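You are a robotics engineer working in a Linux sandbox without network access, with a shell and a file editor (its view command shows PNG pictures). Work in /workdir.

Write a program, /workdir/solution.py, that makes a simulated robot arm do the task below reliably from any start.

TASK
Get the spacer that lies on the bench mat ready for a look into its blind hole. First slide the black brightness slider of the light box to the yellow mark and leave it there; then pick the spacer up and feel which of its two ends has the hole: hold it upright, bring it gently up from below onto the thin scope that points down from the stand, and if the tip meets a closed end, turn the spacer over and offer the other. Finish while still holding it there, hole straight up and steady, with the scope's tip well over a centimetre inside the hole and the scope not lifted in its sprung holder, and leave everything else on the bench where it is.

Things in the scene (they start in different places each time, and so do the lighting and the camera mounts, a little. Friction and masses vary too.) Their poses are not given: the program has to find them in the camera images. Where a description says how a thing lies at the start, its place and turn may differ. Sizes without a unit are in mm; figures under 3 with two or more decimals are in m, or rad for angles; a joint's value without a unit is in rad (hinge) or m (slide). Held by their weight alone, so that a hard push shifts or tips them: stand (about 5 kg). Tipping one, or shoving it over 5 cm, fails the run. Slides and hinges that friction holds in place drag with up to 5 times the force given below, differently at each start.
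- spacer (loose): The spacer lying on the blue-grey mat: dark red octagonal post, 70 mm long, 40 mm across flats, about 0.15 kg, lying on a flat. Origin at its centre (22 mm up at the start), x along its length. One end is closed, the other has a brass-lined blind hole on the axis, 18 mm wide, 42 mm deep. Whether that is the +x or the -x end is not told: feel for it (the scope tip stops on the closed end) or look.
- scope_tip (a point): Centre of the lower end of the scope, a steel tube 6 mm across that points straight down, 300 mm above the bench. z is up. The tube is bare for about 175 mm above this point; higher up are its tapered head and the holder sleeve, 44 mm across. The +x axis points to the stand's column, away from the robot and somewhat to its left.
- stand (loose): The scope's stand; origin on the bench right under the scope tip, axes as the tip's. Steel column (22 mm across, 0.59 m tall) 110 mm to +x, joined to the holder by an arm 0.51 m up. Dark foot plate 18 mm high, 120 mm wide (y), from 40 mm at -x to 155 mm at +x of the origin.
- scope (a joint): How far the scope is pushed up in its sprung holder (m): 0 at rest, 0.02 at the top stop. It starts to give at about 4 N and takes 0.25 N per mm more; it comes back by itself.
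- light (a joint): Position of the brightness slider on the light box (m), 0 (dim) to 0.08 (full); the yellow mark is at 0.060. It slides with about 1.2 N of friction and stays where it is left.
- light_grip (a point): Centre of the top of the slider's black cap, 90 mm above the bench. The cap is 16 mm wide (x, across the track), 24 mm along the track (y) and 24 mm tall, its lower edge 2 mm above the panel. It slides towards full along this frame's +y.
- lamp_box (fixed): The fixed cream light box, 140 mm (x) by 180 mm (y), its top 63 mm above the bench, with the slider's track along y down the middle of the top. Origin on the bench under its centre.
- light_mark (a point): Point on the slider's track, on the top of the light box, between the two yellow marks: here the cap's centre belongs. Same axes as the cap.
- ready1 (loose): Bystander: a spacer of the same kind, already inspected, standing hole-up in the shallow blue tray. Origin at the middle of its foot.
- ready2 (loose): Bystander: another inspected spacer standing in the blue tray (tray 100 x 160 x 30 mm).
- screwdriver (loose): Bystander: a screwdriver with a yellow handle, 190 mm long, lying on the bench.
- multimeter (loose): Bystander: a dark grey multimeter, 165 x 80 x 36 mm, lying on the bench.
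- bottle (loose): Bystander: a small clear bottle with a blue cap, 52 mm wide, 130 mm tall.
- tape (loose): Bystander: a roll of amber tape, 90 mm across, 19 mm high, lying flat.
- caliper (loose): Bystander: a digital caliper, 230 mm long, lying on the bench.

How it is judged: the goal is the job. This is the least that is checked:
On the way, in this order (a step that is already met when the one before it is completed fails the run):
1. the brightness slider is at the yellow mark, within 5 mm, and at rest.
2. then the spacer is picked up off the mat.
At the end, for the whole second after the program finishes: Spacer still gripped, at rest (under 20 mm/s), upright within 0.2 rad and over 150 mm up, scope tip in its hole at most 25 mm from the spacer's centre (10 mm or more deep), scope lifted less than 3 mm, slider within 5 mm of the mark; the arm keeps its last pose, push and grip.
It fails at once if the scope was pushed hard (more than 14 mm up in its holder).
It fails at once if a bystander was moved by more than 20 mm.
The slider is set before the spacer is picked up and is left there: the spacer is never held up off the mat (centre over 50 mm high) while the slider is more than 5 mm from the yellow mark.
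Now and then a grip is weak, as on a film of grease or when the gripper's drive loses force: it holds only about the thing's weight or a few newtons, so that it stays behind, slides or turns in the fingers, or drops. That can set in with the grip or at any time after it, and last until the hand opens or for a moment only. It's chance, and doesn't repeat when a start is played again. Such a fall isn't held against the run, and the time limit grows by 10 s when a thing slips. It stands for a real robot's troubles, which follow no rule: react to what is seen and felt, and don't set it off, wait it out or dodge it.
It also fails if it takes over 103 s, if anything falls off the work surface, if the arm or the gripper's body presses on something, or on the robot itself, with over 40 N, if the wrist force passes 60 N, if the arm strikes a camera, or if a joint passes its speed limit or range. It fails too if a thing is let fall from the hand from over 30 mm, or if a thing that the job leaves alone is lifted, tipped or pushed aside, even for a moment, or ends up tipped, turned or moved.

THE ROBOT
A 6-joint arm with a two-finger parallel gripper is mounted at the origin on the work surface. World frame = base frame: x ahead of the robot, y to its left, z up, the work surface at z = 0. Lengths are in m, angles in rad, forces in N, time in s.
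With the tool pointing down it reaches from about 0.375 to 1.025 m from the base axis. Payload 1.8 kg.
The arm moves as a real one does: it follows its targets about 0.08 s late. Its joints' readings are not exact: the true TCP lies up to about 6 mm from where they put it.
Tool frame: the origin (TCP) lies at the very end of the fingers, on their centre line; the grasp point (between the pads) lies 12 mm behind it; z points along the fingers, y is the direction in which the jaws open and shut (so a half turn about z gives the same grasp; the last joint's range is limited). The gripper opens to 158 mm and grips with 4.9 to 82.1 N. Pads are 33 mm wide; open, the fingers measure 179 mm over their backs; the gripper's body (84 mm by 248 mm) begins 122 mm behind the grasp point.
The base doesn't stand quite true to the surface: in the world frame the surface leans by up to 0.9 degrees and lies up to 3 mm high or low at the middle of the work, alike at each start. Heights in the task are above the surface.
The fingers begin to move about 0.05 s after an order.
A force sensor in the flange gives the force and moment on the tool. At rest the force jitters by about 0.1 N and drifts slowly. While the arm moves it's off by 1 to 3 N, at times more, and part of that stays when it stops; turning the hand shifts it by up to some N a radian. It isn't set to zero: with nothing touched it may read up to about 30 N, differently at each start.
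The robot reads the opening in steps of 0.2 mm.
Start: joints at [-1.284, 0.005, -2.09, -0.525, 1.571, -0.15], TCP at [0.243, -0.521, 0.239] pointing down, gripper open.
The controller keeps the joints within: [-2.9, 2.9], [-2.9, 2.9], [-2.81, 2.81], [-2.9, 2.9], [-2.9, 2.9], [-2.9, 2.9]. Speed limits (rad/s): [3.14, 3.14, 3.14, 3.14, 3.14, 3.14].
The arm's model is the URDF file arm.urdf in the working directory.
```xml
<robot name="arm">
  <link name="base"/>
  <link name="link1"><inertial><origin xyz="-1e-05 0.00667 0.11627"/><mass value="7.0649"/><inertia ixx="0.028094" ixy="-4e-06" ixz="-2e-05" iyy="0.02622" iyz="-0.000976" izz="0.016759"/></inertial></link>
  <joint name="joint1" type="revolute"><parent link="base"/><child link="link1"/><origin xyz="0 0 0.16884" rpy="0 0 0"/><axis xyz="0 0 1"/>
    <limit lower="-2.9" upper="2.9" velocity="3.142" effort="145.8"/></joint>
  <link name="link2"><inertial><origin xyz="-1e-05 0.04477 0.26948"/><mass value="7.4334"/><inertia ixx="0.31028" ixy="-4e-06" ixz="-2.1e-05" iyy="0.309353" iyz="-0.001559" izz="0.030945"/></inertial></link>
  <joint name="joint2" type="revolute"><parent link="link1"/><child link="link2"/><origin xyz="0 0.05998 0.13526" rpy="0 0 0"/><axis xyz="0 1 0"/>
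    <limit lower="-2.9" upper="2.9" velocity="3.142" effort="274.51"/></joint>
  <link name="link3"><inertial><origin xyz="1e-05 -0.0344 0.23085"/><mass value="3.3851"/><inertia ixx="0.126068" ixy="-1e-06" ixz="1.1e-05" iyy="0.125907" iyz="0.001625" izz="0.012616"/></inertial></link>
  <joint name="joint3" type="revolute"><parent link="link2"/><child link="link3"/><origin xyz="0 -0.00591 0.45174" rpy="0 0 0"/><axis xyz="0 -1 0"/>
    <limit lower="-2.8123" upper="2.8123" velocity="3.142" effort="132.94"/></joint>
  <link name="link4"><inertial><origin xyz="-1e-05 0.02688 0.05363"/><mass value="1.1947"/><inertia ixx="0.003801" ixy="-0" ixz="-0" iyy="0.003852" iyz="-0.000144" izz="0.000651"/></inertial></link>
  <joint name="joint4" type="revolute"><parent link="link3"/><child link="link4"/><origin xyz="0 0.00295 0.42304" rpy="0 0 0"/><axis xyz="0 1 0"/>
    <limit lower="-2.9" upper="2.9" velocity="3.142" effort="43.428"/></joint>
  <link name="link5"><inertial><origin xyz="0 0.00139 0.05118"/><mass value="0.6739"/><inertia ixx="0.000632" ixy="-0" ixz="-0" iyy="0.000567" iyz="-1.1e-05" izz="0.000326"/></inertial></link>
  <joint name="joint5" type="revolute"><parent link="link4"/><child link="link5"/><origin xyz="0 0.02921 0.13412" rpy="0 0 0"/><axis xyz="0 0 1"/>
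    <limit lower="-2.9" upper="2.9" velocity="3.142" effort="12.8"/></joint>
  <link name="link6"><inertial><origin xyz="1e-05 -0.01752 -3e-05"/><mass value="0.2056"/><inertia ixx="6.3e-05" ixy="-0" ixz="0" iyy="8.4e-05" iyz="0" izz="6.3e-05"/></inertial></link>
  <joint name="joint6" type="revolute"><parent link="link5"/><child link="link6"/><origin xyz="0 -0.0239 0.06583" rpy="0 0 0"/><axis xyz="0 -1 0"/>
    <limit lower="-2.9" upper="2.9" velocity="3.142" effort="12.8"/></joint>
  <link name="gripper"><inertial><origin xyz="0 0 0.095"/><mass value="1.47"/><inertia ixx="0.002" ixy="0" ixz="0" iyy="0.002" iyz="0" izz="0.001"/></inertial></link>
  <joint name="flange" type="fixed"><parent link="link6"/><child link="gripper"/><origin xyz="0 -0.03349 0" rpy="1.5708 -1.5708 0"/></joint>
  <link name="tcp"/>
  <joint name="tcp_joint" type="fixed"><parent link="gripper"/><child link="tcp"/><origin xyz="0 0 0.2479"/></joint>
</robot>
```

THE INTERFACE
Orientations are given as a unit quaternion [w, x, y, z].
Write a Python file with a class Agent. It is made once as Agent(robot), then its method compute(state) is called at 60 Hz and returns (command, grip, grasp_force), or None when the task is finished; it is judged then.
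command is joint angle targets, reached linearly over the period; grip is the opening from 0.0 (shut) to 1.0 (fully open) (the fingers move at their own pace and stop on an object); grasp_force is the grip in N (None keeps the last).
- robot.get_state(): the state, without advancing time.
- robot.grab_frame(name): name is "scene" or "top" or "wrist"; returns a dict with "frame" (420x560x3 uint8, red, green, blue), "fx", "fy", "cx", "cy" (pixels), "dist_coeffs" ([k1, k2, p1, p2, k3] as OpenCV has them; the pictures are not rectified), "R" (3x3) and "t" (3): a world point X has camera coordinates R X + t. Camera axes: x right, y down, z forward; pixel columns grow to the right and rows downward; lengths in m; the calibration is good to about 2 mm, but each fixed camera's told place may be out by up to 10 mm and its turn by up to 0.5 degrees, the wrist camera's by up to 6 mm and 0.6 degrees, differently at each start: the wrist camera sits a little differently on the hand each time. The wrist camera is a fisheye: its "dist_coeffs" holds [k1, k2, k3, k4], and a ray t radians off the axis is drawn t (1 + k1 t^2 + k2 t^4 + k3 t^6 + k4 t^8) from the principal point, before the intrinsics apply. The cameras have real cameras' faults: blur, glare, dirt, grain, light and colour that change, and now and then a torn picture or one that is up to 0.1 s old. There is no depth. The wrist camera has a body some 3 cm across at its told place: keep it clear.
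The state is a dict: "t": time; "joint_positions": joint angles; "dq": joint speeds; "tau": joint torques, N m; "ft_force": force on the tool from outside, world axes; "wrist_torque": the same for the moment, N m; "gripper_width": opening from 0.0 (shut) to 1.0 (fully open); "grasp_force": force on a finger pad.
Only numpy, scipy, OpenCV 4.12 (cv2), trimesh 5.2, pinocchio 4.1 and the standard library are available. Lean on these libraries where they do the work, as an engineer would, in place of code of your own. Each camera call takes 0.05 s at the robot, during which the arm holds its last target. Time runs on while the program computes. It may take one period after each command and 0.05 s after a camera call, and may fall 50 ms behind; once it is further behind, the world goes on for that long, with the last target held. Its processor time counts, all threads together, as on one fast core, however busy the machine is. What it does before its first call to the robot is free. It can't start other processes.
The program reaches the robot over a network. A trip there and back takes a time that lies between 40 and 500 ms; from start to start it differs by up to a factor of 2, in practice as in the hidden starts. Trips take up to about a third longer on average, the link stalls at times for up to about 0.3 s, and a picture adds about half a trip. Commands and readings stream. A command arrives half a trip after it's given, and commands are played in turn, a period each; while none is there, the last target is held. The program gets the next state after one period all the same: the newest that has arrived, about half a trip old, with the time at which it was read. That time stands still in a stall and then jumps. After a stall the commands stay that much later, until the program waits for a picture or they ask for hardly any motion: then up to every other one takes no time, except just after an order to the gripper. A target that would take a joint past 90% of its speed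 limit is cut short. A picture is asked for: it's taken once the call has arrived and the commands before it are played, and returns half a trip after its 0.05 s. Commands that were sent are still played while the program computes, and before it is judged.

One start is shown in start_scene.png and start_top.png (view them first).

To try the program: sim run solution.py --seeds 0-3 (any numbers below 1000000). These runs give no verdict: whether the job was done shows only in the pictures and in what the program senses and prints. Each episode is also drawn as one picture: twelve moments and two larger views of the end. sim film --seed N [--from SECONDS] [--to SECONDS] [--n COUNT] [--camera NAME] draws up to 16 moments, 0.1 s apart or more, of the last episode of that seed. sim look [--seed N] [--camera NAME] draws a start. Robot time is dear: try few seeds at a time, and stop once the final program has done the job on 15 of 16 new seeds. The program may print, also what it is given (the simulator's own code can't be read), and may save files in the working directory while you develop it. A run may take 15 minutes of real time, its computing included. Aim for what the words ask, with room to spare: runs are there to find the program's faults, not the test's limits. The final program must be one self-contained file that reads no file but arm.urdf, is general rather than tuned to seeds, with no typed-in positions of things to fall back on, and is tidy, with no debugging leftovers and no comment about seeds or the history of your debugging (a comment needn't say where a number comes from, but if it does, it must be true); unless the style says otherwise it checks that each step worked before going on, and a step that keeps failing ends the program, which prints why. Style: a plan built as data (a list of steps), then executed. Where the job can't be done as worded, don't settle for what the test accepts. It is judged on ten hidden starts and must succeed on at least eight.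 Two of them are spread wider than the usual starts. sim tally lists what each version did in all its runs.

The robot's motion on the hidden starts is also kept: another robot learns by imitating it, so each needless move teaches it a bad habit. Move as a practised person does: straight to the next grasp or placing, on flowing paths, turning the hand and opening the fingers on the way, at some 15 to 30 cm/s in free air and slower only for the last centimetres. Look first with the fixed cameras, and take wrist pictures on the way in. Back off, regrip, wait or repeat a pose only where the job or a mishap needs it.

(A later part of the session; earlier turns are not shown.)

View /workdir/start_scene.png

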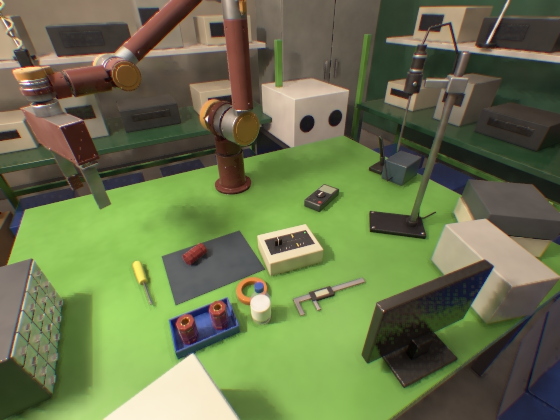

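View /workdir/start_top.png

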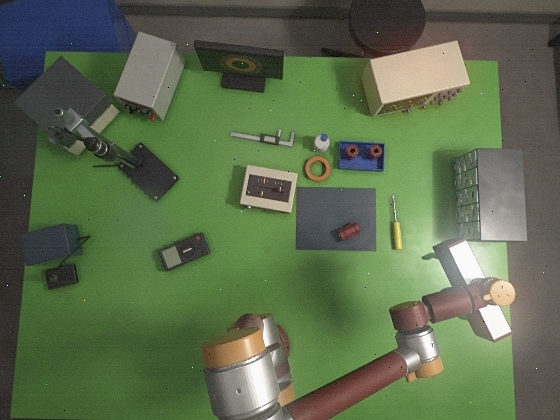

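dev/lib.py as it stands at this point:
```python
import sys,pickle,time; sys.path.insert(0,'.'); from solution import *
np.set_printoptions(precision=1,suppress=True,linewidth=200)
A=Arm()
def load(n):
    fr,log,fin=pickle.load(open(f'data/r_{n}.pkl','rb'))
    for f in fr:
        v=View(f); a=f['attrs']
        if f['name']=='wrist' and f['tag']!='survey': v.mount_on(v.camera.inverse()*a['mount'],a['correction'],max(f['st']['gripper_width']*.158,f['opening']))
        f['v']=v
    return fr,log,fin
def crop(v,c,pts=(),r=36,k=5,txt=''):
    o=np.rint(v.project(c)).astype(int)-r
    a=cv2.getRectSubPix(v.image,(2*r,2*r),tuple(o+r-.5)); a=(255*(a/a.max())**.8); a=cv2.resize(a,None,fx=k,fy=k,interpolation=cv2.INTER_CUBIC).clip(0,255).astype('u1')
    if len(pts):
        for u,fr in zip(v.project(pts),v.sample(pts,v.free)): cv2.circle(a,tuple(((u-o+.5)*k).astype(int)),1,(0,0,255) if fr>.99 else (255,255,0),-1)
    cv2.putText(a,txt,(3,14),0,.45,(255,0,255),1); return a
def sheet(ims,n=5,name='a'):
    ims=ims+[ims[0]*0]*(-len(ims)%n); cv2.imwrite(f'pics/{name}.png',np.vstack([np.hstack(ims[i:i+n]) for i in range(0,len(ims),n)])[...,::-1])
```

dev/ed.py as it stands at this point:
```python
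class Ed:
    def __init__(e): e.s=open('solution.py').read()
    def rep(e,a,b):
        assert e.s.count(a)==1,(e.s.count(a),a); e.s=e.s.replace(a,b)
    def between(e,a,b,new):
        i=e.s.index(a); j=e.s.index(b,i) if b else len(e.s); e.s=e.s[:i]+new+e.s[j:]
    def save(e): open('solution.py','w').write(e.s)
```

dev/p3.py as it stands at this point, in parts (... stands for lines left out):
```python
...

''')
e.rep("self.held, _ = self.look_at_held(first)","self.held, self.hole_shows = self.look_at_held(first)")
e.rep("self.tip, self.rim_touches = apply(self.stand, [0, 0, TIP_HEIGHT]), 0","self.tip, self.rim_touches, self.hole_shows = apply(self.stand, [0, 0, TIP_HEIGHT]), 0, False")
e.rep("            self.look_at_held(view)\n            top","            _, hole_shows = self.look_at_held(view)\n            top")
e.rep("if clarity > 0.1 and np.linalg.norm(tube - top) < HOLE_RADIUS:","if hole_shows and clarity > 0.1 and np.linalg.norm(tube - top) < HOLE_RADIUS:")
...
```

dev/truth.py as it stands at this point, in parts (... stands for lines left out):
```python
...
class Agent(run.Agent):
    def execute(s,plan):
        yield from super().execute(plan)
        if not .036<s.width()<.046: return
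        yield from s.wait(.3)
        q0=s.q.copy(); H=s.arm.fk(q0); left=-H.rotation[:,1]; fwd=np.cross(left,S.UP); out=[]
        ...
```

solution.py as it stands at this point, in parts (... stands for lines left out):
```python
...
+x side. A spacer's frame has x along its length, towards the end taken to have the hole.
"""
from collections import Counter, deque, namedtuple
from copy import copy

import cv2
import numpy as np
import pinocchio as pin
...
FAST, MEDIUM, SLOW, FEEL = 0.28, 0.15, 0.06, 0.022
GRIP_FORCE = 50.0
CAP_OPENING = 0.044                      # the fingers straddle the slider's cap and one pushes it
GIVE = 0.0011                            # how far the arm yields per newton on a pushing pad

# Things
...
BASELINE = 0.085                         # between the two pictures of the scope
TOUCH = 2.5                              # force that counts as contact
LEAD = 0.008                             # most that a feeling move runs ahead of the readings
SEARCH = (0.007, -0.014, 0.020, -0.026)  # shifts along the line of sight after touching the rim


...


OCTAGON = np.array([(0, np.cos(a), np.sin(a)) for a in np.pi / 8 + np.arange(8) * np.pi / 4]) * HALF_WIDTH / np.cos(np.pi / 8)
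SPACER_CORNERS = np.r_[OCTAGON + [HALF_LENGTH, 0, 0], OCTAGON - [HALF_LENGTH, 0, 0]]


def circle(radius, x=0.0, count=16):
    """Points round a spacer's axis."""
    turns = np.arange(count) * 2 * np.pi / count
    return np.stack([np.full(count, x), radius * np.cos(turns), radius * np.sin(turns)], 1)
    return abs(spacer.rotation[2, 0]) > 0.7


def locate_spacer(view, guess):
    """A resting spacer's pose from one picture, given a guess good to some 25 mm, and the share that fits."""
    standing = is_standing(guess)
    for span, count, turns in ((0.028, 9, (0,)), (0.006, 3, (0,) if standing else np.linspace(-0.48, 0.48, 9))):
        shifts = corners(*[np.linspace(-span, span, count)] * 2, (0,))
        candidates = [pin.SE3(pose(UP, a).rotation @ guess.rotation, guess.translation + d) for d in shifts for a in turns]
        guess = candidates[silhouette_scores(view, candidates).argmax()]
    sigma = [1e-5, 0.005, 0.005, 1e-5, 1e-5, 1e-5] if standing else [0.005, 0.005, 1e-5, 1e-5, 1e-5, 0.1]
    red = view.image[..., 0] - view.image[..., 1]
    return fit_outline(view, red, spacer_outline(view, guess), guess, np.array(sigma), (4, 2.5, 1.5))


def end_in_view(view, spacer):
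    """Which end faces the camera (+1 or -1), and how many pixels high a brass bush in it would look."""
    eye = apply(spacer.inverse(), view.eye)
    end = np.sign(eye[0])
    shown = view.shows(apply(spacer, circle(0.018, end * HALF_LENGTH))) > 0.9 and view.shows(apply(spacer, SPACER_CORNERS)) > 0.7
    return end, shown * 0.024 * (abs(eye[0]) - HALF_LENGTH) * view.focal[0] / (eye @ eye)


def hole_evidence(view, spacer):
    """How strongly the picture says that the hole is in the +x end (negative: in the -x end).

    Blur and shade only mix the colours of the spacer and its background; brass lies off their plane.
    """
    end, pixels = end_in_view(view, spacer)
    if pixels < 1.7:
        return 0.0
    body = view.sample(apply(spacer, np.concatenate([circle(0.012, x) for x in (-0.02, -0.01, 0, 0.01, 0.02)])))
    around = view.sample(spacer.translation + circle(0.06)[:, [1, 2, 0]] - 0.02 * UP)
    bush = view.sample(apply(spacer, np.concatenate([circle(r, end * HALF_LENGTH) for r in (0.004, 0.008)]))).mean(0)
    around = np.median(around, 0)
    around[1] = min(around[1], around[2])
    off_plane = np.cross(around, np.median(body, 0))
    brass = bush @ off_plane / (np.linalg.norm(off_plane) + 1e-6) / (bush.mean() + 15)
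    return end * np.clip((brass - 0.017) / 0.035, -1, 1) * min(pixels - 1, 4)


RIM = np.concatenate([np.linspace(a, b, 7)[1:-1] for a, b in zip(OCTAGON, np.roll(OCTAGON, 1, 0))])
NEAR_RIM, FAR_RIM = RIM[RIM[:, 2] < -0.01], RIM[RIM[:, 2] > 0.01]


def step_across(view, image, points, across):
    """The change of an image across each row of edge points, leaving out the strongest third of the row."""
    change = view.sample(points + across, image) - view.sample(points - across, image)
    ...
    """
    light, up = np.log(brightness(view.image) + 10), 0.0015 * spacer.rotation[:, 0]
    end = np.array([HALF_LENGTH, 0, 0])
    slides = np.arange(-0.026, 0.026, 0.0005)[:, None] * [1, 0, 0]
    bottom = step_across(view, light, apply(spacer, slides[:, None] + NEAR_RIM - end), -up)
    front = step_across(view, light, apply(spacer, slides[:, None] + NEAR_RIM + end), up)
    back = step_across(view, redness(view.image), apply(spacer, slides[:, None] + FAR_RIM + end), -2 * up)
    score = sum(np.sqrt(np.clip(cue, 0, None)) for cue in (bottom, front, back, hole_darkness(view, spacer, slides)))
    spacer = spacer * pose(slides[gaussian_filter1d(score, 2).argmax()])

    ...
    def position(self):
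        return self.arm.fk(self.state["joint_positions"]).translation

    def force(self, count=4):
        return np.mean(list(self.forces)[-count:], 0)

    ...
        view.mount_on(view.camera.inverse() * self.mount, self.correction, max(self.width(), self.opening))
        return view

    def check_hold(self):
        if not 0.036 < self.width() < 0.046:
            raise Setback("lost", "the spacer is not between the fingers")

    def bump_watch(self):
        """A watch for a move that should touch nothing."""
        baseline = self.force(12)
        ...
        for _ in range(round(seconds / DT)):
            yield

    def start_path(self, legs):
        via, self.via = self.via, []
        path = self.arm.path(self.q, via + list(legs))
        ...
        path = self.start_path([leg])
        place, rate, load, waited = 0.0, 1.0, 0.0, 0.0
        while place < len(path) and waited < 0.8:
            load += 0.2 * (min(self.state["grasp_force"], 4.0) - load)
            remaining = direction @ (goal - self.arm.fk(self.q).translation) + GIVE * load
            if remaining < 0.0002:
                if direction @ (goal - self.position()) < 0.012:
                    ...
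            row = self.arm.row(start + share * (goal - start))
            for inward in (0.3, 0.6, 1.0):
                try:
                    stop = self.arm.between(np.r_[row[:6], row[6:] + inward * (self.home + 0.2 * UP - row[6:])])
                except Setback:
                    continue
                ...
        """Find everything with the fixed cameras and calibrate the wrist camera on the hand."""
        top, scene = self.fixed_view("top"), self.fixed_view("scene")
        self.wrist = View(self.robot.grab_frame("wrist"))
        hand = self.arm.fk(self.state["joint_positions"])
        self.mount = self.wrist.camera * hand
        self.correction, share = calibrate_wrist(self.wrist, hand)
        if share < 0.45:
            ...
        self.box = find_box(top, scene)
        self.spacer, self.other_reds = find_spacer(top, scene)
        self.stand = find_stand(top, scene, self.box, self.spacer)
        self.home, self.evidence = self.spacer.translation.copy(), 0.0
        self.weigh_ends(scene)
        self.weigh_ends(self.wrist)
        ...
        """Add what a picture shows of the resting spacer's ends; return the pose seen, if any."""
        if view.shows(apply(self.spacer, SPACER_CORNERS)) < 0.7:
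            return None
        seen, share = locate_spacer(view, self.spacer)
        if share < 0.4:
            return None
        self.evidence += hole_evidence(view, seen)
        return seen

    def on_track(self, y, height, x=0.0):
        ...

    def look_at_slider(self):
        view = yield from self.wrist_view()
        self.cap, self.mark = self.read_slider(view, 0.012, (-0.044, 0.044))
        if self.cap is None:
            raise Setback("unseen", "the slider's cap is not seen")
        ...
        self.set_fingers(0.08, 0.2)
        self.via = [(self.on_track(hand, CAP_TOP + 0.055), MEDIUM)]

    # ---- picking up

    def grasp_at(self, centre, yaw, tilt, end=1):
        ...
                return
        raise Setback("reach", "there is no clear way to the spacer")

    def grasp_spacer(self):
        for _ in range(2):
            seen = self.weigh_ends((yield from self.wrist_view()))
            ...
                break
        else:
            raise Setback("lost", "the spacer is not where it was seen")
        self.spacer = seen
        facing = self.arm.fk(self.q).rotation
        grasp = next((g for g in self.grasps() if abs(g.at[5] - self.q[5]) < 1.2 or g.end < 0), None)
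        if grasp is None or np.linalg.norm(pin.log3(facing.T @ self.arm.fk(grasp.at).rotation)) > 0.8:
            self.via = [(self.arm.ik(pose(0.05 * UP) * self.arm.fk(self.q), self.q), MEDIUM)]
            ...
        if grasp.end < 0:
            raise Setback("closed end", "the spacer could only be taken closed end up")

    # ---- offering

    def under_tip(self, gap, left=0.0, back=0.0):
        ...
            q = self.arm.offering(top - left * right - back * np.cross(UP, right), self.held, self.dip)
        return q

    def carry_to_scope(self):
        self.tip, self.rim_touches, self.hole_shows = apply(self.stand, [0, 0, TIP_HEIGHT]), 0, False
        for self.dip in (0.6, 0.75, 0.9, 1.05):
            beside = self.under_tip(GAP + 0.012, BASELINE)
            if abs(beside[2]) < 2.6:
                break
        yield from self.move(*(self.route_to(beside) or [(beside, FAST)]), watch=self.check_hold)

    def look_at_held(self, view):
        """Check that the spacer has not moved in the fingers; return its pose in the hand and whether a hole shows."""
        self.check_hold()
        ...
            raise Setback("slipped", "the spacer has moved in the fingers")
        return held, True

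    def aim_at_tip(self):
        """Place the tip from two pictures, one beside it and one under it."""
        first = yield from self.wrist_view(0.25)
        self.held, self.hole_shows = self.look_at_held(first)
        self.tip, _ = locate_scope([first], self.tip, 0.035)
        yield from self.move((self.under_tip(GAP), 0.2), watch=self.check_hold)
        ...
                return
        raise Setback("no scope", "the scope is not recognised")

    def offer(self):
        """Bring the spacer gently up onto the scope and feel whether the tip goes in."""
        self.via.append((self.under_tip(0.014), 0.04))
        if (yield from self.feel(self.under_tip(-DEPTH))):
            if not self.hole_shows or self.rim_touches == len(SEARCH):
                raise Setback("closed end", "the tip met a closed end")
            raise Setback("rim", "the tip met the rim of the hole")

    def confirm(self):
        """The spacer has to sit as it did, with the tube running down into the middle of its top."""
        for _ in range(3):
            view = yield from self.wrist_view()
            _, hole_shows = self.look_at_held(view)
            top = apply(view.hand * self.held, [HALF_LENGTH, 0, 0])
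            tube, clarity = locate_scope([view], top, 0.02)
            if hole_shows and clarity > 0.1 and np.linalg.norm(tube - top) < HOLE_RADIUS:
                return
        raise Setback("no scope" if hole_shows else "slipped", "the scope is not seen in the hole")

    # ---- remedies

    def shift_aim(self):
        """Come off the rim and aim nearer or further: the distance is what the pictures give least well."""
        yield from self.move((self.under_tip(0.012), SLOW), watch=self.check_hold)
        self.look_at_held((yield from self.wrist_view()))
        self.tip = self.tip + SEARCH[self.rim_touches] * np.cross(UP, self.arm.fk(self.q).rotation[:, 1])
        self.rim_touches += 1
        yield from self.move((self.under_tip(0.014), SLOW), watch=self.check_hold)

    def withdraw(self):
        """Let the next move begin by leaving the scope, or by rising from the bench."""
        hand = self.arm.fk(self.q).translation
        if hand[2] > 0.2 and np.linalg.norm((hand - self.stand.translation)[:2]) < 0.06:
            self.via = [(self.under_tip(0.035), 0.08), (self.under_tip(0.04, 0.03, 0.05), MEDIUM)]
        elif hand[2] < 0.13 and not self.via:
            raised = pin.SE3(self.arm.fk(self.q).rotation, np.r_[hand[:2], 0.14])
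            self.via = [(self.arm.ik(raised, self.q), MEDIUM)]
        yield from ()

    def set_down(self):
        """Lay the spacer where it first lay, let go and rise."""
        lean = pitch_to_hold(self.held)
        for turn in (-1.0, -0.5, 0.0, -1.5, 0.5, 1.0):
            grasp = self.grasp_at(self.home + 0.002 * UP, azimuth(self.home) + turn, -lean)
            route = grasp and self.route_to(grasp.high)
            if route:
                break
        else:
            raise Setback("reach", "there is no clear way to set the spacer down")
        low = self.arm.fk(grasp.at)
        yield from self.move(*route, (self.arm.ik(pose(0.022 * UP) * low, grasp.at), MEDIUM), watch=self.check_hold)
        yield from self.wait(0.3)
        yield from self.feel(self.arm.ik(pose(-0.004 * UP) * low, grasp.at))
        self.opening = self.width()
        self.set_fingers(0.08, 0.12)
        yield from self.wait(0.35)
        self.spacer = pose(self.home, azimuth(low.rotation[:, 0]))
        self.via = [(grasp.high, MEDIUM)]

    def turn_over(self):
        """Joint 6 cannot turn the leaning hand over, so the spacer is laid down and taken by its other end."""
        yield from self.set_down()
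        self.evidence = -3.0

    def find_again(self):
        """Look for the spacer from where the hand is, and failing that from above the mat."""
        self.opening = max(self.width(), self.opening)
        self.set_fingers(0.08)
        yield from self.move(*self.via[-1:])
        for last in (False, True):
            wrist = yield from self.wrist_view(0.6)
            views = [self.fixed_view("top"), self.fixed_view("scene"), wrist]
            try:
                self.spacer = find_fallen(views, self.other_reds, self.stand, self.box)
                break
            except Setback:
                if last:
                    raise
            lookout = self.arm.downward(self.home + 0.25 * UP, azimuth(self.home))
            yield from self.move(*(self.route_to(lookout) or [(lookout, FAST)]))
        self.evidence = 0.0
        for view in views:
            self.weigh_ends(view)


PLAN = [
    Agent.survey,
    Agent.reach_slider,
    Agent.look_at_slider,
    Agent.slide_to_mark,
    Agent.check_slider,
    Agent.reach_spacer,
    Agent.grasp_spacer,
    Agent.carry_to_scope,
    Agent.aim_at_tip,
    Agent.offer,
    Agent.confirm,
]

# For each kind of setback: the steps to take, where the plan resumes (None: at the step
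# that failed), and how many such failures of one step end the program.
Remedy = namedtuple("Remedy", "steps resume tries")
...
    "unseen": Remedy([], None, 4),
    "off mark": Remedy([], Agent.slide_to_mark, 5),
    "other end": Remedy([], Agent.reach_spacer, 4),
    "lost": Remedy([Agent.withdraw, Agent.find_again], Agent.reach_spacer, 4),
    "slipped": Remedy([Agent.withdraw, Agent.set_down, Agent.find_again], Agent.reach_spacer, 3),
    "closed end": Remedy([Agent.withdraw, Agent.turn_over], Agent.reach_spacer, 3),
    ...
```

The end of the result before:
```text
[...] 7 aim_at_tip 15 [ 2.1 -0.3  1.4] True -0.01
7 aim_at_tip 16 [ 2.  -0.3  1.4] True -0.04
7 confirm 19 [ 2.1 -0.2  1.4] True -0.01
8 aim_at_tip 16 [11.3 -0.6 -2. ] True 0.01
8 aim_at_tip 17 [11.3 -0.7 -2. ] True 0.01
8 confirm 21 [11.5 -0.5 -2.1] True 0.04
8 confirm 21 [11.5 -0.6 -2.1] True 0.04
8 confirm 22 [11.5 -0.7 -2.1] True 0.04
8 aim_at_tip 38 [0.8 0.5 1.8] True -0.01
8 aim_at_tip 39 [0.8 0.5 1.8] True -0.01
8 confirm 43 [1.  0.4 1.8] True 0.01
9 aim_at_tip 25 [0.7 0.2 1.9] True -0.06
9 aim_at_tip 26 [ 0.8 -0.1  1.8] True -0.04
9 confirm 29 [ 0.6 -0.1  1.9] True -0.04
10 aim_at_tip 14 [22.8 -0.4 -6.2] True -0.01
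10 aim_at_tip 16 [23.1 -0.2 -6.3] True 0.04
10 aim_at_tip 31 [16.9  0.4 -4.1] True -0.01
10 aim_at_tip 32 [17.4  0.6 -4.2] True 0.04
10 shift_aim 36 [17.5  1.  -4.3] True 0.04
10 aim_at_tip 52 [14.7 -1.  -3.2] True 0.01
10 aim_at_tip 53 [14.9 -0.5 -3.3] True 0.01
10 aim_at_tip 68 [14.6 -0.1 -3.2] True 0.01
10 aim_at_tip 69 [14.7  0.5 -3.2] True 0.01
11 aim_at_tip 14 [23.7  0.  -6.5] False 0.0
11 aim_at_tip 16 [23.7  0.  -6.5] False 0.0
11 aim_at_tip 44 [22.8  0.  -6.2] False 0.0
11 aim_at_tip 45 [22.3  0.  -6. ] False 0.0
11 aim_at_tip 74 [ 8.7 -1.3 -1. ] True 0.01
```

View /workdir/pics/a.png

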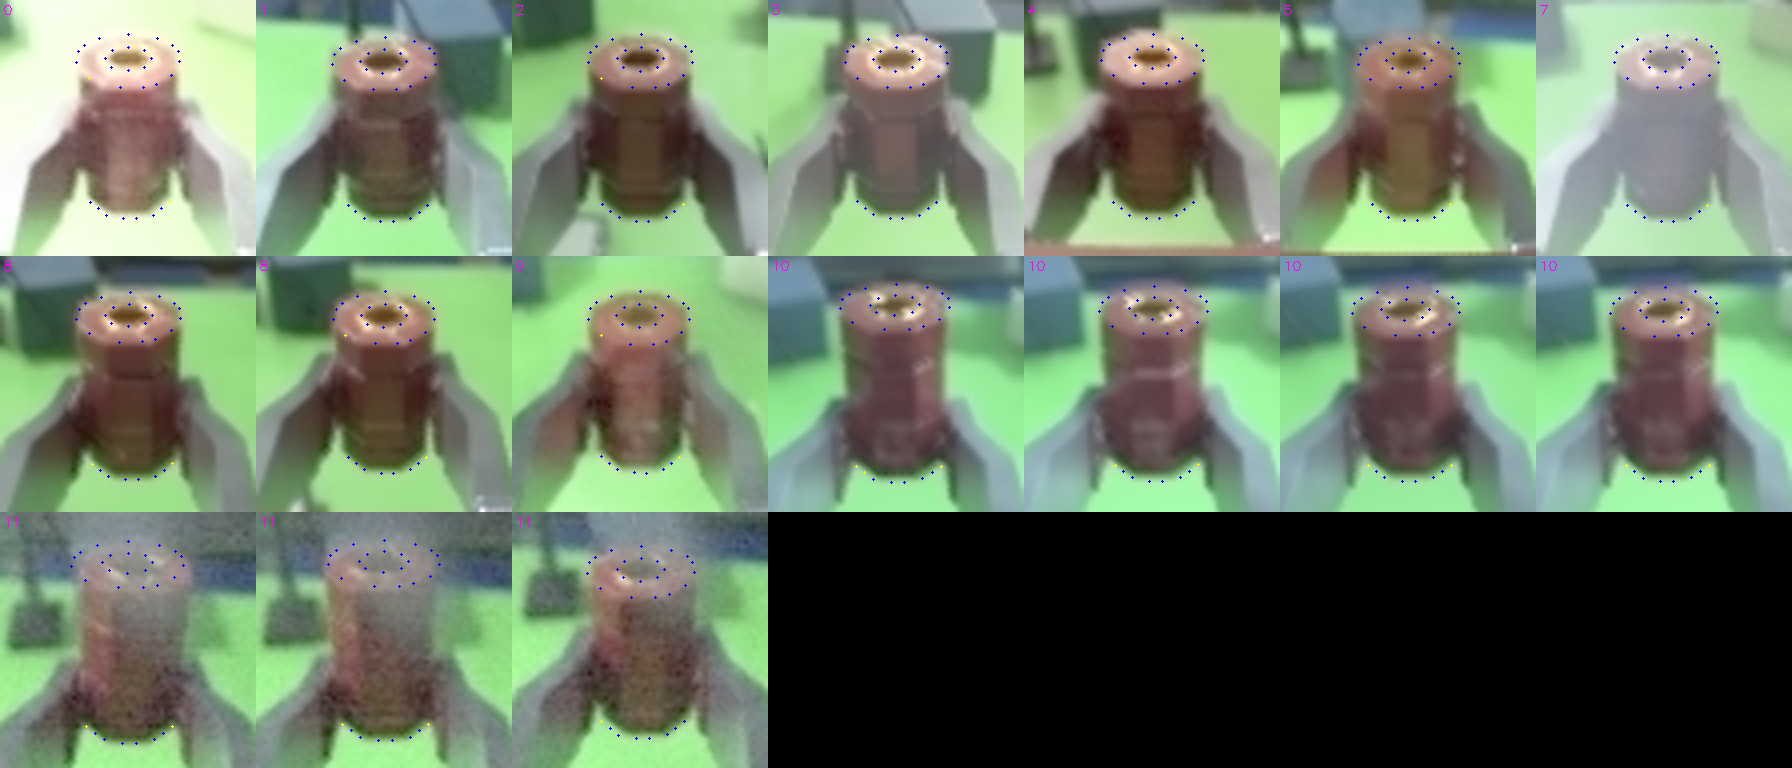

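```bash
cd /workdir; cat > dev/t14.py <<'E'
from lib import *
G=pickle.load(open('data/G.pkl','rb'))
def variant(view,T,kind):
    end,_=end_in_view(view,T)
    if end<0: T=T*pose([0,0,0],np.pi)
    sl=np.arange(-.026,.026,.001)[:,None]*[1,0,0]; e=np.array([.035,0,0]); ax=T.rotation[:,0]
    TOP=FAR_RIM; red=redness(cv2.GaussianBlur(view.image,(0,0),.7)); lg=np.log(cv2.GaussianBlur(view.image,(0,0),.6)+10)
    P=apply(T,sl[:,None]+TOP-e); Q=apply(T,sl[:,None]+TOP+e)
    d=lambda im,X,s:view.sample(X+s*ax,im)-view.sample(X-s*ax,im)
    far_r=d(red,P,.004).mean(1); far_l=np.linalg.norm(d(lg,P,.002).mean(1),axis=-1)
    fr_l=np.linalg.norm(d(lg,Q,.002).mean(1),axis=-1)
    B=apply(T,sl[:,None]+NEAR_RIM+e); near_r=-d(red,B,.005).mean(1)
    c=lambda a:np.clip(a,0,None)
    s=[far_r,c(far_r)*np.sqrt(far_l),c(far_r)*np.sqrt(far_l)*np.sqrt(fr_l+.05),c(far_r)+.5*c(near_r)][kind]
    return T*pose(sl[s.argmax()])
ims=[]
for n,v,guess,truth in G:
    T,sh=locate_spacer(v,guess); o=[(truth.inverse()*T).translation[0]*1000]
    for k in range(4): o.append((truth.inverse()*variant(v,T,k)).translation[0]*1000)
    print(n,np.array(o),round(sh,2))
    ims.append(crop(v,truth.translation,apply(truth,spacer_outline(v,truth)[::2,0]),r=32,k=4,txt=str(n)))
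sheet(ims,7)
E
python3 dev/t14.py
```

View /workdir/pics/a.png

```text
0 [0.1 2.1 4.1 3.1 1.1] 0.83
1 [-1.3  0.7  4.7  2.7 -0.3] 0.91
2 [-0.1 -1.1 -2.1  1.9 -0.1] 0.98
3 [-1.7  1.3  3.3  1.3  0.3] 0.7
4 [-0.3 -2.3 -2.3 -0.3  0.7] 1.0
5 [-1.7 -0.7  1.3  1.3 -0.7] 0.68
7 [-1.5 -0.5  0.5  0.5 -1.5] 0.82
8 [-11.3  -0.3   0.7   0.7   2.7] 0.63
8 [-0.1  1.9  3.9  1.9  1.9] 0.82
9 [-0. -0. -0.  1. -0.] 0.62
10 [-23.5  -0.5  -0.5  -2.5  -0.5] 0.43
10 [-17.3   1.7   3.7   3.7  -6.3] 0.53
10 [-14.9   0.1   4.1   0.1  -3.9] 0.5
10 [-14.9   1.1   4.1   1.1  -2.9] 0.5
11 [-24.5  -1.5   0.5   0.5  -1.5] 0.68
11 [-23.5  -1.5   0.5  -0.5  -1.5] 0.58
11 [-8.5  0.5  1.5  2.5 -0.5] 0.49
```

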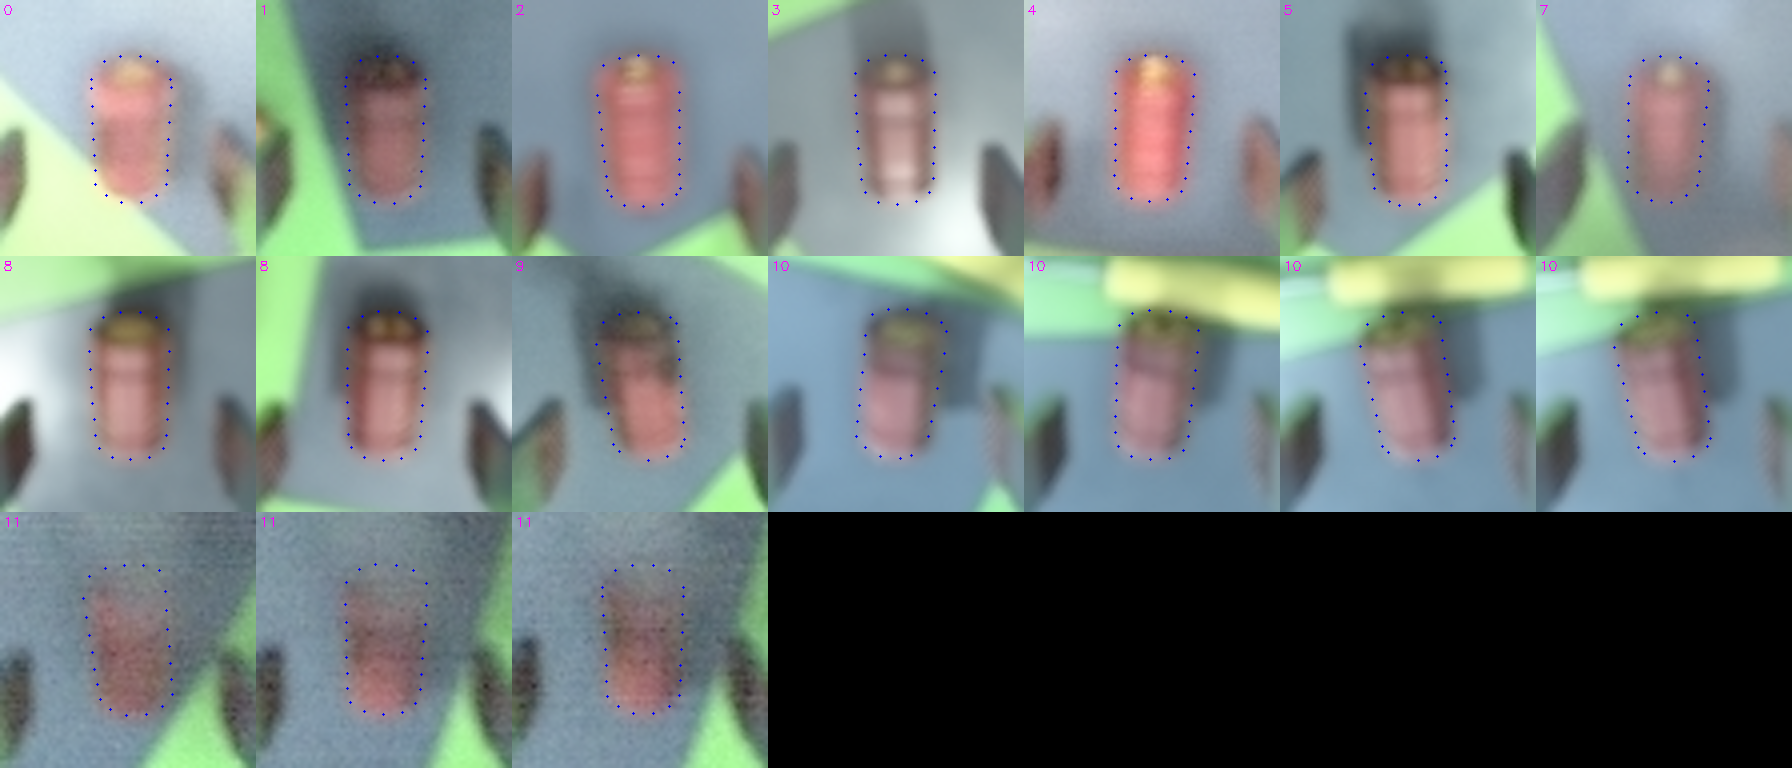

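```bash
cd /workdir; cat > dev/p6.py <<'E'
from ed import Ed
e=Ed()
e.rep("GIVE = 0.0011                            # how far the arm yields per newton on a pushing pad",
      "FIRM, GIVE = 1.65, 0.0036                # pad force from which the arm yields, and how far per newton more")
e.rep("SEARCH = (0.007, -0.014, 0.020, -0.026)  # shifts along the line of sight after touching the rim","SEARCH = (0, 0.006, -0.006, 0, 0.012, -0.012)   # aims along the line of sight, in turn, while the rim is met")
e.rep('''RIM = np.concatenate([np.linspace(a, b, 7)[1:-1] for a, b in zip(OCTAGON, np.roll(OCTAGON, 1, 0))])
NEAR_RIM, FAR_RIM = RIM[RIM[:, 2] < -0.01], RIM[RIM[:, 2] > 0.01]


''','')
e.rep("OCTAGON - [HALF_LENGTH, 0, 0]]\n",'''OCTAGON - [HALF_LENGTH, 0, 0]]
RIM = np.concatenate([np.linspace(a, b, 7)[1:-1] for a, b in zip(OCTAGON, np.roll(OCTAGON, 1, 0))])
NEAR_RIM, FAR_RIM = RIM[RIM[:, 2] < -0.01], RIM[RIM[:, 2] > 0.01]      # as the wrist camera sees a held spacer
SLIDES = np.arange(-0.026, 0.026, 0.0005)[:, None] * [1, 0, 0]
''')
e.between("def locate_spacer","def end_in_view",'''def locate_spacer(view, guess):
    """A resting spacer's pose from one picture, given a guess good to some 25 mm; None if it is not there."""
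    standing = is_standing(guess)
    for span, count, turns in ((0.028, 9, (0,)), (0.006, 3, (0,) if standing else np.linspace(-0.48, 0.48, 9))):
        shifts = corners(*[np.linspace(-span, span, count)] * 2, (0,))
        candidates = [pin.SE3(pose(UP, a).rotation @ guess.rotation, guess.translation + d) for d in shifts for a in turns]
        guess = candidates[silhouette_scores(view, candidates).argmax()]
    red = np.maximum(redness(cv2.GaussianBlur(view.image, (0, 0), 0.7)), -0.15)
    sigma = np.array([1e-5, 0.005, 0.005, 1e-5, 1e-5, 1e-5])
    if not standing:
        # The end that faces the camera may be lost in shade, so the other one fixes the place lengthwise.
        away = np.array([-end_in_view(view, guess)[0], 0, 0])
        rim = apply(guess, SLIDES[:, None] + FAR_RIM + HALF_LENGTH * away)
        step = 0.004 * guess.rotation @ away
        guess = guess * pose(SLIDES[(view.sample(rim - step, red) - view.sample(rim + step, red)).mean(1).argmax()])
        sigma = np.array([0.0002, 0.005, 1e-5, 1e-5, 1e-5, 0.1])
    chroma = view.image[..., 0] - view.image[..., 1]
    spacer, _ = fit_outline(view, chroma, spacer_outline(view, guess), guess, sigma, (4, 2.5, 1.5))
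    body, around = (np.median(view.sample(points, red)) for points in body_and_surround(spacer))
    return spacer if body > max(around + 0.04, 0.01) else None


def body_and_surround(spacer):
    body = np.concatenate([circle(0.012, x) for x in np.linspace(-0.02, 0.02, 5)])
    return apply(spacer, body), spacer.translation + circle(0.06)[:, [1, 2, 0]] - HALF_WIDTH * UP


''')
e.between("    body = view.sample(apply(spacer, np.concatenate([circle(0.012","    bush = view","    body, around = (np.median(view.sample(points), 0) for points in body_and_surround(spacer))\n")
e.rep("    around = np.median(around, 0)\n",""); e.rep("np.cross(around, np.median(body, 0))","np.cross(around, body)")
e.rep("    slides = np.arange(-0.026, 0.026, 0.0005)[:, None] * [1, 0, 0]\n","")
e.s=e.s.replace("slides[","SLIDES[").replace("spacer, slides)","spacer, SLIDES)")
e.rep('''        seen, share = locate_spacer(view, self.spacer)
        if share < 0.4:
            return None
        self.evidence += hole_evidence(view, seen)
''','''        seen = locate_spacer(view, self.spacer)
        if seen is not None:
            self.evidence += hole_evidence(view, seen)
''')
e.rep('hand = self.arm.fk(self.state["joint_positions"])\n        self.mount','hand = self.arm.fk(self.robot.get_state()["joint_positions"])\n        self.mount')
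e.between("    def check_hold","    def bump_watch",'''    def check_present(self):
        if not 0.036 < self.width() < 0.046:
            raise Setback("lost", "the spacer is not between the fingers")

    def check_hold(self):
        self.check_present()
        if self.state["grasp_force"] < 0.4 * GRIP_FORCE:
            raise Setback("slipped", "the grip has gone weak")

''')
e.rep("    def start_path(",'''    def settle(self):
        """Wait until the readings have caught up with the commands."""
        deadline = self.state["t"] + 1.5
        while self.lead() > 0.002 and self.state["t"] < deadline:
            yield

    def start_path(''')
e.rep("    def force(self, count=4):",'''    def lead(self):
        return np.linalg.norm(self.arm.fk(self.q).translation - self.position())

    def force(self, count=4):''')
e.between("    def feel(","    def push(",'''    def feel(self, goal, watch):
        """Move slowly up or down to `goal`, never far ahead of the readings; say whether something was touched."""
        baseline = self.force(12)

        def touching(count):
            return np.linalg.norm((self.force(count) - baseline) * [0.5, 0.5, 1]) > TOUCH

        path = self.start_path([(goal, FEEL)])
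        place, rate, stalled = 0.0, 1.0, 0.0
        while stalled < 2.0:
            watch()
            if touching(4):
                yield from self.wait(0.15)
                if touching(8):
                    break
            if place >= len(path) and self.lead() < 0.002:
                return False
            rate += 0.3 * (np.clip((LEAD - self.lead()) / 0.002, 0, 1) - rate)
            stalled = stalled + DT if rate < 0.05 or place >= len(path) else 0.0
            place += rate
            self.q = along(path, place)
            yield
        return True

''')
e.rep('min(self.state["grasp_force"], 4.0) - load','min(self.state["grasp_force"], 3.3) - load')
e.rep("+ GIVE * load","+ GIVE * max(load - FIRM, 0.0)")
e.between("        self.cap, self.mark = self.read_slider(view, 0.012","    # ---- picking up",'''        cap, mark = self.read_slider(view, 0.012, (-0.044, 0.044))
        if cap is None:
            raise Setback("unseen", "the slider's cap is not seen")
        self.weigh_ends(view)
        self.via = [(self.on_track(cap, CAP_TOP + 0.022), MEDIUM), (self.on_track(cap, CAP_TOP), 0.08)]
        self.way = np.sign(mark - cap)
        self.aim = apply(self.box, [0, mark + self.way * CAP_PLAY, CAP_TOP])

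    def slide_to_mark(self):
        beyond = self.on_track(apply(self.box.inverse(), self.aim)[1] + self.way * 0.018, CAP_TOP)
        yield from self.push((beyond, SLOW), self.way * self.box.rotation[:, 1], self.aim)

    def check_slider(self):
        view = yield from self.wrist_view(0.15)
        expected = apply(self.box.inverse(), view.hand.translation)[1] - self.way * CAP_PLAY
        cap, mark = self.read_slider(view, 0.003, (expected - 0.006, expected + 0.006))
        miss = mark - (expected if cap is None else cap)
        if abs(miss) > 0.0025:
            if miss * self.way < 0:
                self.way = -self.way
                self.aim = view.hand.translation + 2 * self.way * CAP_PLAY * self.box.rotation[:, 1]
            self.aim = self.aim + miss * self.box.rotation[:, 1]
            raise Setback("off mark", f"the slider is {1000 * abs(miss):.1f} mm from the mark")
        print(f"The slider is {1000 * abs(miss):.1f} mm from the mark.")
        self.weigh_ends(view)
        self.set_fingers(0.08, 0.2)
        self.via = [(self.on_track(expected + self.way * CAP_PLAY, CAP_TOP + 0.055), MEDIUM)]

''')
e.between("        facing = self.arm.fk(self.q).rotation","    # ---- offering",'''        options = list(islice(self.grasps(), 5))
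        grasp = next((g for g in options if g.end == options[0].end and np.abs(g.above - self.q).max() < 1.0), None)
        if grasp is None:
            self.rise()
            raise Setback("other end", "the spacer has to be taken from another side")
        self.set_fingers(0.062)
        yield from self.move((grasp.near, MEDIUM), (grasp.at, SLOW), watch=self.bump_watch())
        held = self.arm.fk(grasp.at).inverse() * self.spacer * pose([0, 0, 0], 0.0 if grasp.end > 0 else np.pi)
        self.held, self.grasp = pose(held.translation * [1, 0, 1], 0.0, pitch_to_hold(held)), grasp

    def grip_spacer(self):
        yield from self.close_fingers()
        self.check_present()
        if self.state["grasp_force"] < 0.4 * GRIP_FORCE:
            raise Setback("weak", "the grip is weak")
        self.via = [(self.grasp.high, 0.2)]
        if self.grasp.end < 0:
            raise Setback("closed end", "the spacer could only be taken closed end up")

''')
e.rep("    def grasp_spacer(self):","    def lower_onto_spacer(self):")
e.rep("    Agent.grasp_spacer,","    Agent.lower_onto_spacer,\n    Agent.grip_spacer,")
e.rep("from copy import copy\n","from copy import copy\nfrom itertools import islice\n")
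e.rep("self.tip, self.rim_touches, self.hole_shows = apply(self.stand, [0, 0, TIP_HEIGHT]), 0, False","self.tip, self.rim_touches = apply(self.stand, [0, 0, TIP_HEIGHT]), 0")
e.between("    def look_at_held","    def aim_at_tip",'''    def look_at_held(self, view, allowed=0.004):
        """Check that the spacer has not moved in the fingers; return its pose in the hand and whether a hole shows."""
        self.check_hold()
        seen, hole_shows, turn = locate_held(view, view.hand * self.held)
        held = view.hand.inverse() * seen
        if np.linalg.norm(held.translation - self.held.translation) > allowed or abs(turn) > 0.14:
            raise Setback("slipped", "the spacer has moved in the fingers")
        return held, hole_shows

''')
e.rep("self.held, self.hole_shows = self.look_at_held(first)","self.held, _ = self.look_at_held(first, 0.015)")
e.between("    def offer(self)","PLAN = [",'''    def offer(self):
        """Bring the spacer gently up onto the scope and feel whether the tip goes in."""
        self.via = [(self.under_tip(0.014), 0.04)]
        if (yield from self.feel(self.under_tip(-DEPTH), self.check_hold)):
            if not self.hole_shows or self.rim_touches + 1 == len(SEARCH):
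                raise Setback("closed end", "the tip met a closed end")
            raise Setback("rim", "the tip met the rim of the hole")

    def confirm(self):
        """The spacer has to sit as it did, with the tube running down into the middle of its top."""
        for _ in range(3):
            view = yield from self.wrist_view()
            self.look_at_held(view)
            top = apply(view.hand * self.held, [HALF_LENGTH, 0, 0])
            tube, clarity = locate_scope([view], top, 0.02)
            if clarity > 0.1 and np.linalg.norm(tube - top) < HOLE_RADIUS:
                return
        raise Setback("no scope", "the scope is not seen in the hole")

    # ---- remedies

    def shift_aim(self):
        """Come off the rim and aim nearer or further: the distance is what the pictures give least well."""
        yield from self.move((self.under_tip(0.014), SLOW), watch=self.check_hold)
        self.look_at_held((yield from self.wrist_view()))
        self.rim_touches += 1
        shift = SEARCH[self.rim_touches] - SEARCH[self.rim_touches - 1]
        self.tip = self.tip + shift * np.cross(UP, self.arm.fk(self.q).rotation[:, 1])

    def rise(self):
        """If the hand is down at the bench, let the next move begin by lifting it."""
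        hand = self.arm.fk(self.q)
        if hand.translation[2] < 0.125 and not self.via:
            self.via = [(self.arm.ik(pose((0.135 - hand.translation[2]) * UP) * hand, self.q), MEDIUM)]

    def leave_scope(self):
        """If the hand is at the scope, let the next move begin by leaving it."""
        hand = self.arm.fk(self.q).translation
        if hand[2] > 0.2 and np.linalg.norm((hand - self.stand.translation)[:2]) < 0.06:
            self.via = [(self.under_tip(0.04), 0.08), (self.under_tip(0.045, 0.03, 0.05), MEDIUM)]

    def let_go(self):
        self.opening = self.width()
        self.set_fingers(0.062, 0.1)
        yield from self.wait(0.35)
        deadline = self.state["t"] + 1.5
        while self.width() < 0.05 and self.state["t"] < deadline:
            yield

    def set_down(self):
        """Lay the spacer where and as it first lay, and let go."""
        yield from self.settle()
        self.check_present()
        self.leave_scope()
        yaw, lean = azimuth(self.home.rotation[:, 0]), pitch_to_hold(self.held)
        centre = self.home.translation + 0.004 * UP
        places = list(filter(None, (self.grasp_at(centre, yaw + turn + twist, -lean)
                                    for turn in (0, np.pi) for twist in (0, -0.29, 0.29))))
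        if not places:
            raise Setback("reach", "there is no clear place to set the spacer down")
        place = min(places, key=lambda g: np.abs(g.above - self.q).max())
        if self.via or np.abs(place.above - self.q).max() > 0.4:
            self.rise()
            self.via += self.route_to(place.high) or [(place.high, FAST)]
        yield from self.move((place.near, MEDIUM), watch=self.check_present)
        yield from self.settle()
        yield from self.feel(place.at, self.check_present)
        yield from self.let_go()
        self.spacer = pose(self.home.translation, azimuth(self.arm.fk(place.at).rotation[:, 0]))
        self.via = [(place.high, MEDIUM)]

    def turn_over(self):
        """Joint 6 cannot turn the leaning hand over, so the spacer is laid down and taken by its other end."""
        yield from self.set_down()
        self.evidence = -3.0

    def find_again(self):
        """Look for the spacer from where the hand is, and failing that from above the mat."""
        self.opening = max(self.width(), self.opening)
        self.set_fingers(0.08)
        self.leave_scope()
        self.rise()
        yield from self.move()
        for last in (False, True):
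            wrist = yield from self.wrist_view(0.4)
            views = [self.fixed_view("top"), self.fixed_view("scene"), wrist]
            try:
                self.spacer = find_fallen(views, self.other_reds, self.stand, self.box)
                break
            except Setback:
                if last:
                    raise
            lookout = self.arm.downward(self.home.translation + 0.25 * UP, azimuth(self.home.translation))
            yield from self.move(*(self.route_to(lookout) or [(lookout, FAST)]))
        self.evidence = 0.0
        for view in views:
            self.weigh_ends(view)


''')
e.rep("self.home + 0.2 * UP","self.home.translation + 0.2 * UP")
e.rep("self.home, self.evidence = self.spacer.translation.copy(), 0.0","self.home, self.evidence = None, 0.0")
e.rep("        self.spacer = seen\n        options","        self.spacer = seen\n        self.home = seen if self.home is None else self.home\n        options")
e.rep("self.home, self.evidence = None, 0.0","self.home, self.evidence = self.spacer, 0.0")
e.rep("        self.home = seen if self.home is None else self.home\n","")
e.between('    "lost": Remedy',None,'''    "weak": Remedy([Agent.let_go], None, 4),
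    "lost": Remedy([Agent.find_again], Agent.reach_spacer, 4),
    "slipped": Remedy([Agent.set_down, Agent.find_again], Agent.reach_spacer, 3),
    "closed end": Remedy([Agent.turn_over], Agent.reach_spacer, 3),
    "rim": Remedy([Agent.shift_aim], Agent.offer, 12),
    "no scope": Remedy([], Agent.carry_to_scope, 3),
}
''')
e.rep("    def carry_to_scope(self):\n","    def carry_to_scope(self):\n        self.leave_scope()\n")
e.save()
E
python3 dev/p6.py
sed -i 's/if not .036<s.width()<.046: return/if s.position()[2]<.26: return/' dev/truth.py
cat > dev/t15.py <<'E'
from lib import *
G=pickle.load(open('data/G.pkl','rb'))
for n,v,guess,truth in G:
    t0=time.time();T=locate_spacer(v,guess); D=truth.inverse()*T; print(n,D.translation*1000,round(azimuth(D.rotation[:,0]),2),round(hole_evidence(v,T),1),locate_spacer(v,guess*pose([0,.09,0])) is None,round(time.time()-t0,3))
for n in range(12):
    fr,log,fin=load(n); S=None
    for f in fr:
        if f['tag']=='grasp_spacer': break
        v=f['v']; S=fr[3]['attrs']['spacer']
        if f['name']=='top' or (f['name']=='wrist' and f['tag']=='survey') or v.shows(apply(S,SPACER_CORNERS))<.7: continue
        T=locate_spacer(v,S); sg=np.sign(next((g[3] for g in G if g[0]==n),S).rotation[:,0]@S.rotation[:,0])
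        print(n,f['tag'],None if T is None else ((S.inverse()*T).translation*1000,np.array(end_in_view(v,T))*[sg,1],round(sg*hole_evidence(v,T),1)))
E
python3 dev/t15.py
```

```text
0 [ 3.3 -0.4  0.1] 0.02 4.0 True 0.034
1 [1.7 0.2 0.1] 0.01 3.0 True 0.033
2 [-0.9  0.   0. ] -0.0 3.7 True 0.032
3 [ 2.3 -0.3  0.1] -0.0 3.8 True 0.034
4 [-1.8  0.1  0.1] -0.01 3.9 False 0.032
5 [-0.9 -0.1  0.1] 0.01 3.5 True 0.031
7 [-1.3  0.2  0. ] -0.0 4.0 True 0.035
8 [-0.4 -0.1 -0. ] -0.01 3.9 True 0.033
8 [1.4 0.  0. ] -0.01 3.8 True 0.033
9 [-0.2 -0.1 -0. ] -0.0 3.8 True 0.033
10 [ 3.7 -0.5  0. ] 0.04 3.8 True 0.029
10 [5.9 0.  0. ] -0.04 3.7 True 0.031
10 [ 6.  -0.1  0. ] 0.02 3.6 True 0.032
10 [ 6.3 -0.   0. ] 0.0 3.5 True 0.035
11 [-0.  -0.6  0. ] -0.05 -3.3 True 0.031
11 [-0.3  0.3 -0. ] 0.03 -3.4 True 0.034
11 [0.8 0.8 0. ] 0.0 -0.5 True 0.032
0 survey (array([-8.4,  9.7,  0. ]), array([1. , 1.8]), np.float64(0.2))
0 grip_slider (array([ 0.7, -1.5,  0. ]), array([1. , 4.1]), np.float64(3.1))
0 slide_to_mark (array([ 7.8, -0.8, -0. ]), array([1. , 4.8]), np.float64(3.8))
0 slide_to_mark (array([ 6.8, -0.7,  0. ]), array([1. , 4.8]), np.float64(3.8))
1 survey (array([-17.3, -22.8,  -0. ]), array([1. , 0.2]), np.float64(-0.0))
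2 survey (array([15.1, -4.8, -0. ]), array([1. , 2.2]), np.float64(1.2))
2 reach_slider (array([12.4,  2.1, -0. ]), array([1. , 3.6]), np.float64(2.6))
3 survey (array([-1.2,  4.7, -0. ]), array([-1. ,  1.2]), np.float64(-0.0))
3 look_at_slider (array([3.8, 6.2, 0. ]), array([-1. ,  4.2]), np.float64(3.2))
3 slide_to_mark (array([10.3,  7.1,  0. ]), array([-1.,  5.]), np.float64(4.0))
3 slide_to_mark (array([6.3, 5.6, 0. ]), array([-1.,  5.]), np.float64(4.0))
4 survey (array([ 7.4,  6.4, -0. ]), array([-1. ,  1.2]), np.float64(-0.0))
4 look_at_slider (array([ 1.9,  8. , -0. ]), array([1. , 1.9]), np.float64(0.9))
4 slide_to_mark (array([-2.1,  8.1, -0. ]), array([1., 0.]), np.float64(-0.0))
5 survey (array([ 5. , -2.7,  0. ]), array([1. , 3.8]), np.float64(2.8))
6 survey (array([18.8, -5.6, -0. ]), array([1. , 4.2]), np.float64(-2.8))
6 look_at_slider (array([5.5, 2.6, 0. ]), array([1. , 2.8]), np.float64(-1.8))
7 survey (array([-3.3, 10.6,  0. ]), array([1., 0.]), np.float64(0.0))
7 reach_slider (array([-10.8,   7.2,  -0. ]), array([-1. ,  2.9]), np.float64(0.9))
8 survey (array([7.2, 7.5, 0. ]), array([1. , 4.8]), np.float64(3.8))
9 survey (array([13.2,  7.3,  0. ]), array([1. , 2.8]), np.float64(1.8))
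9 look_at_slider (array([-3.1, 14. ,  0. ]), array([-1. ,  2.8]), np.float64(1.8))
9 check_slider (array([-6.2, 16. ,  0. ]), array([-1. ,  3.2]), np.float64(1.1))
10 survey (array([-11.1,  -4.6,  -0. ]), array([1. , 1.1]), np.float64(0.0))
10 look_at_slider (array([-12.5,   2.2,   0. ]), array([-1. ,  4.2]), np.float64(3.2))
10 check_slider (array([-15.2,  -9.4,   0. ]), array([-1.,  0.]), np.float64(0.0))
11 survey (array([-1.5,  7.6,  0. ]), array([-1. ,  2.6]), np.float64(1.6))
11 look_at_slider (array([-5.9,  3.5, -0. ]), array([1. , 3.3]), np.float64(2.3))
```

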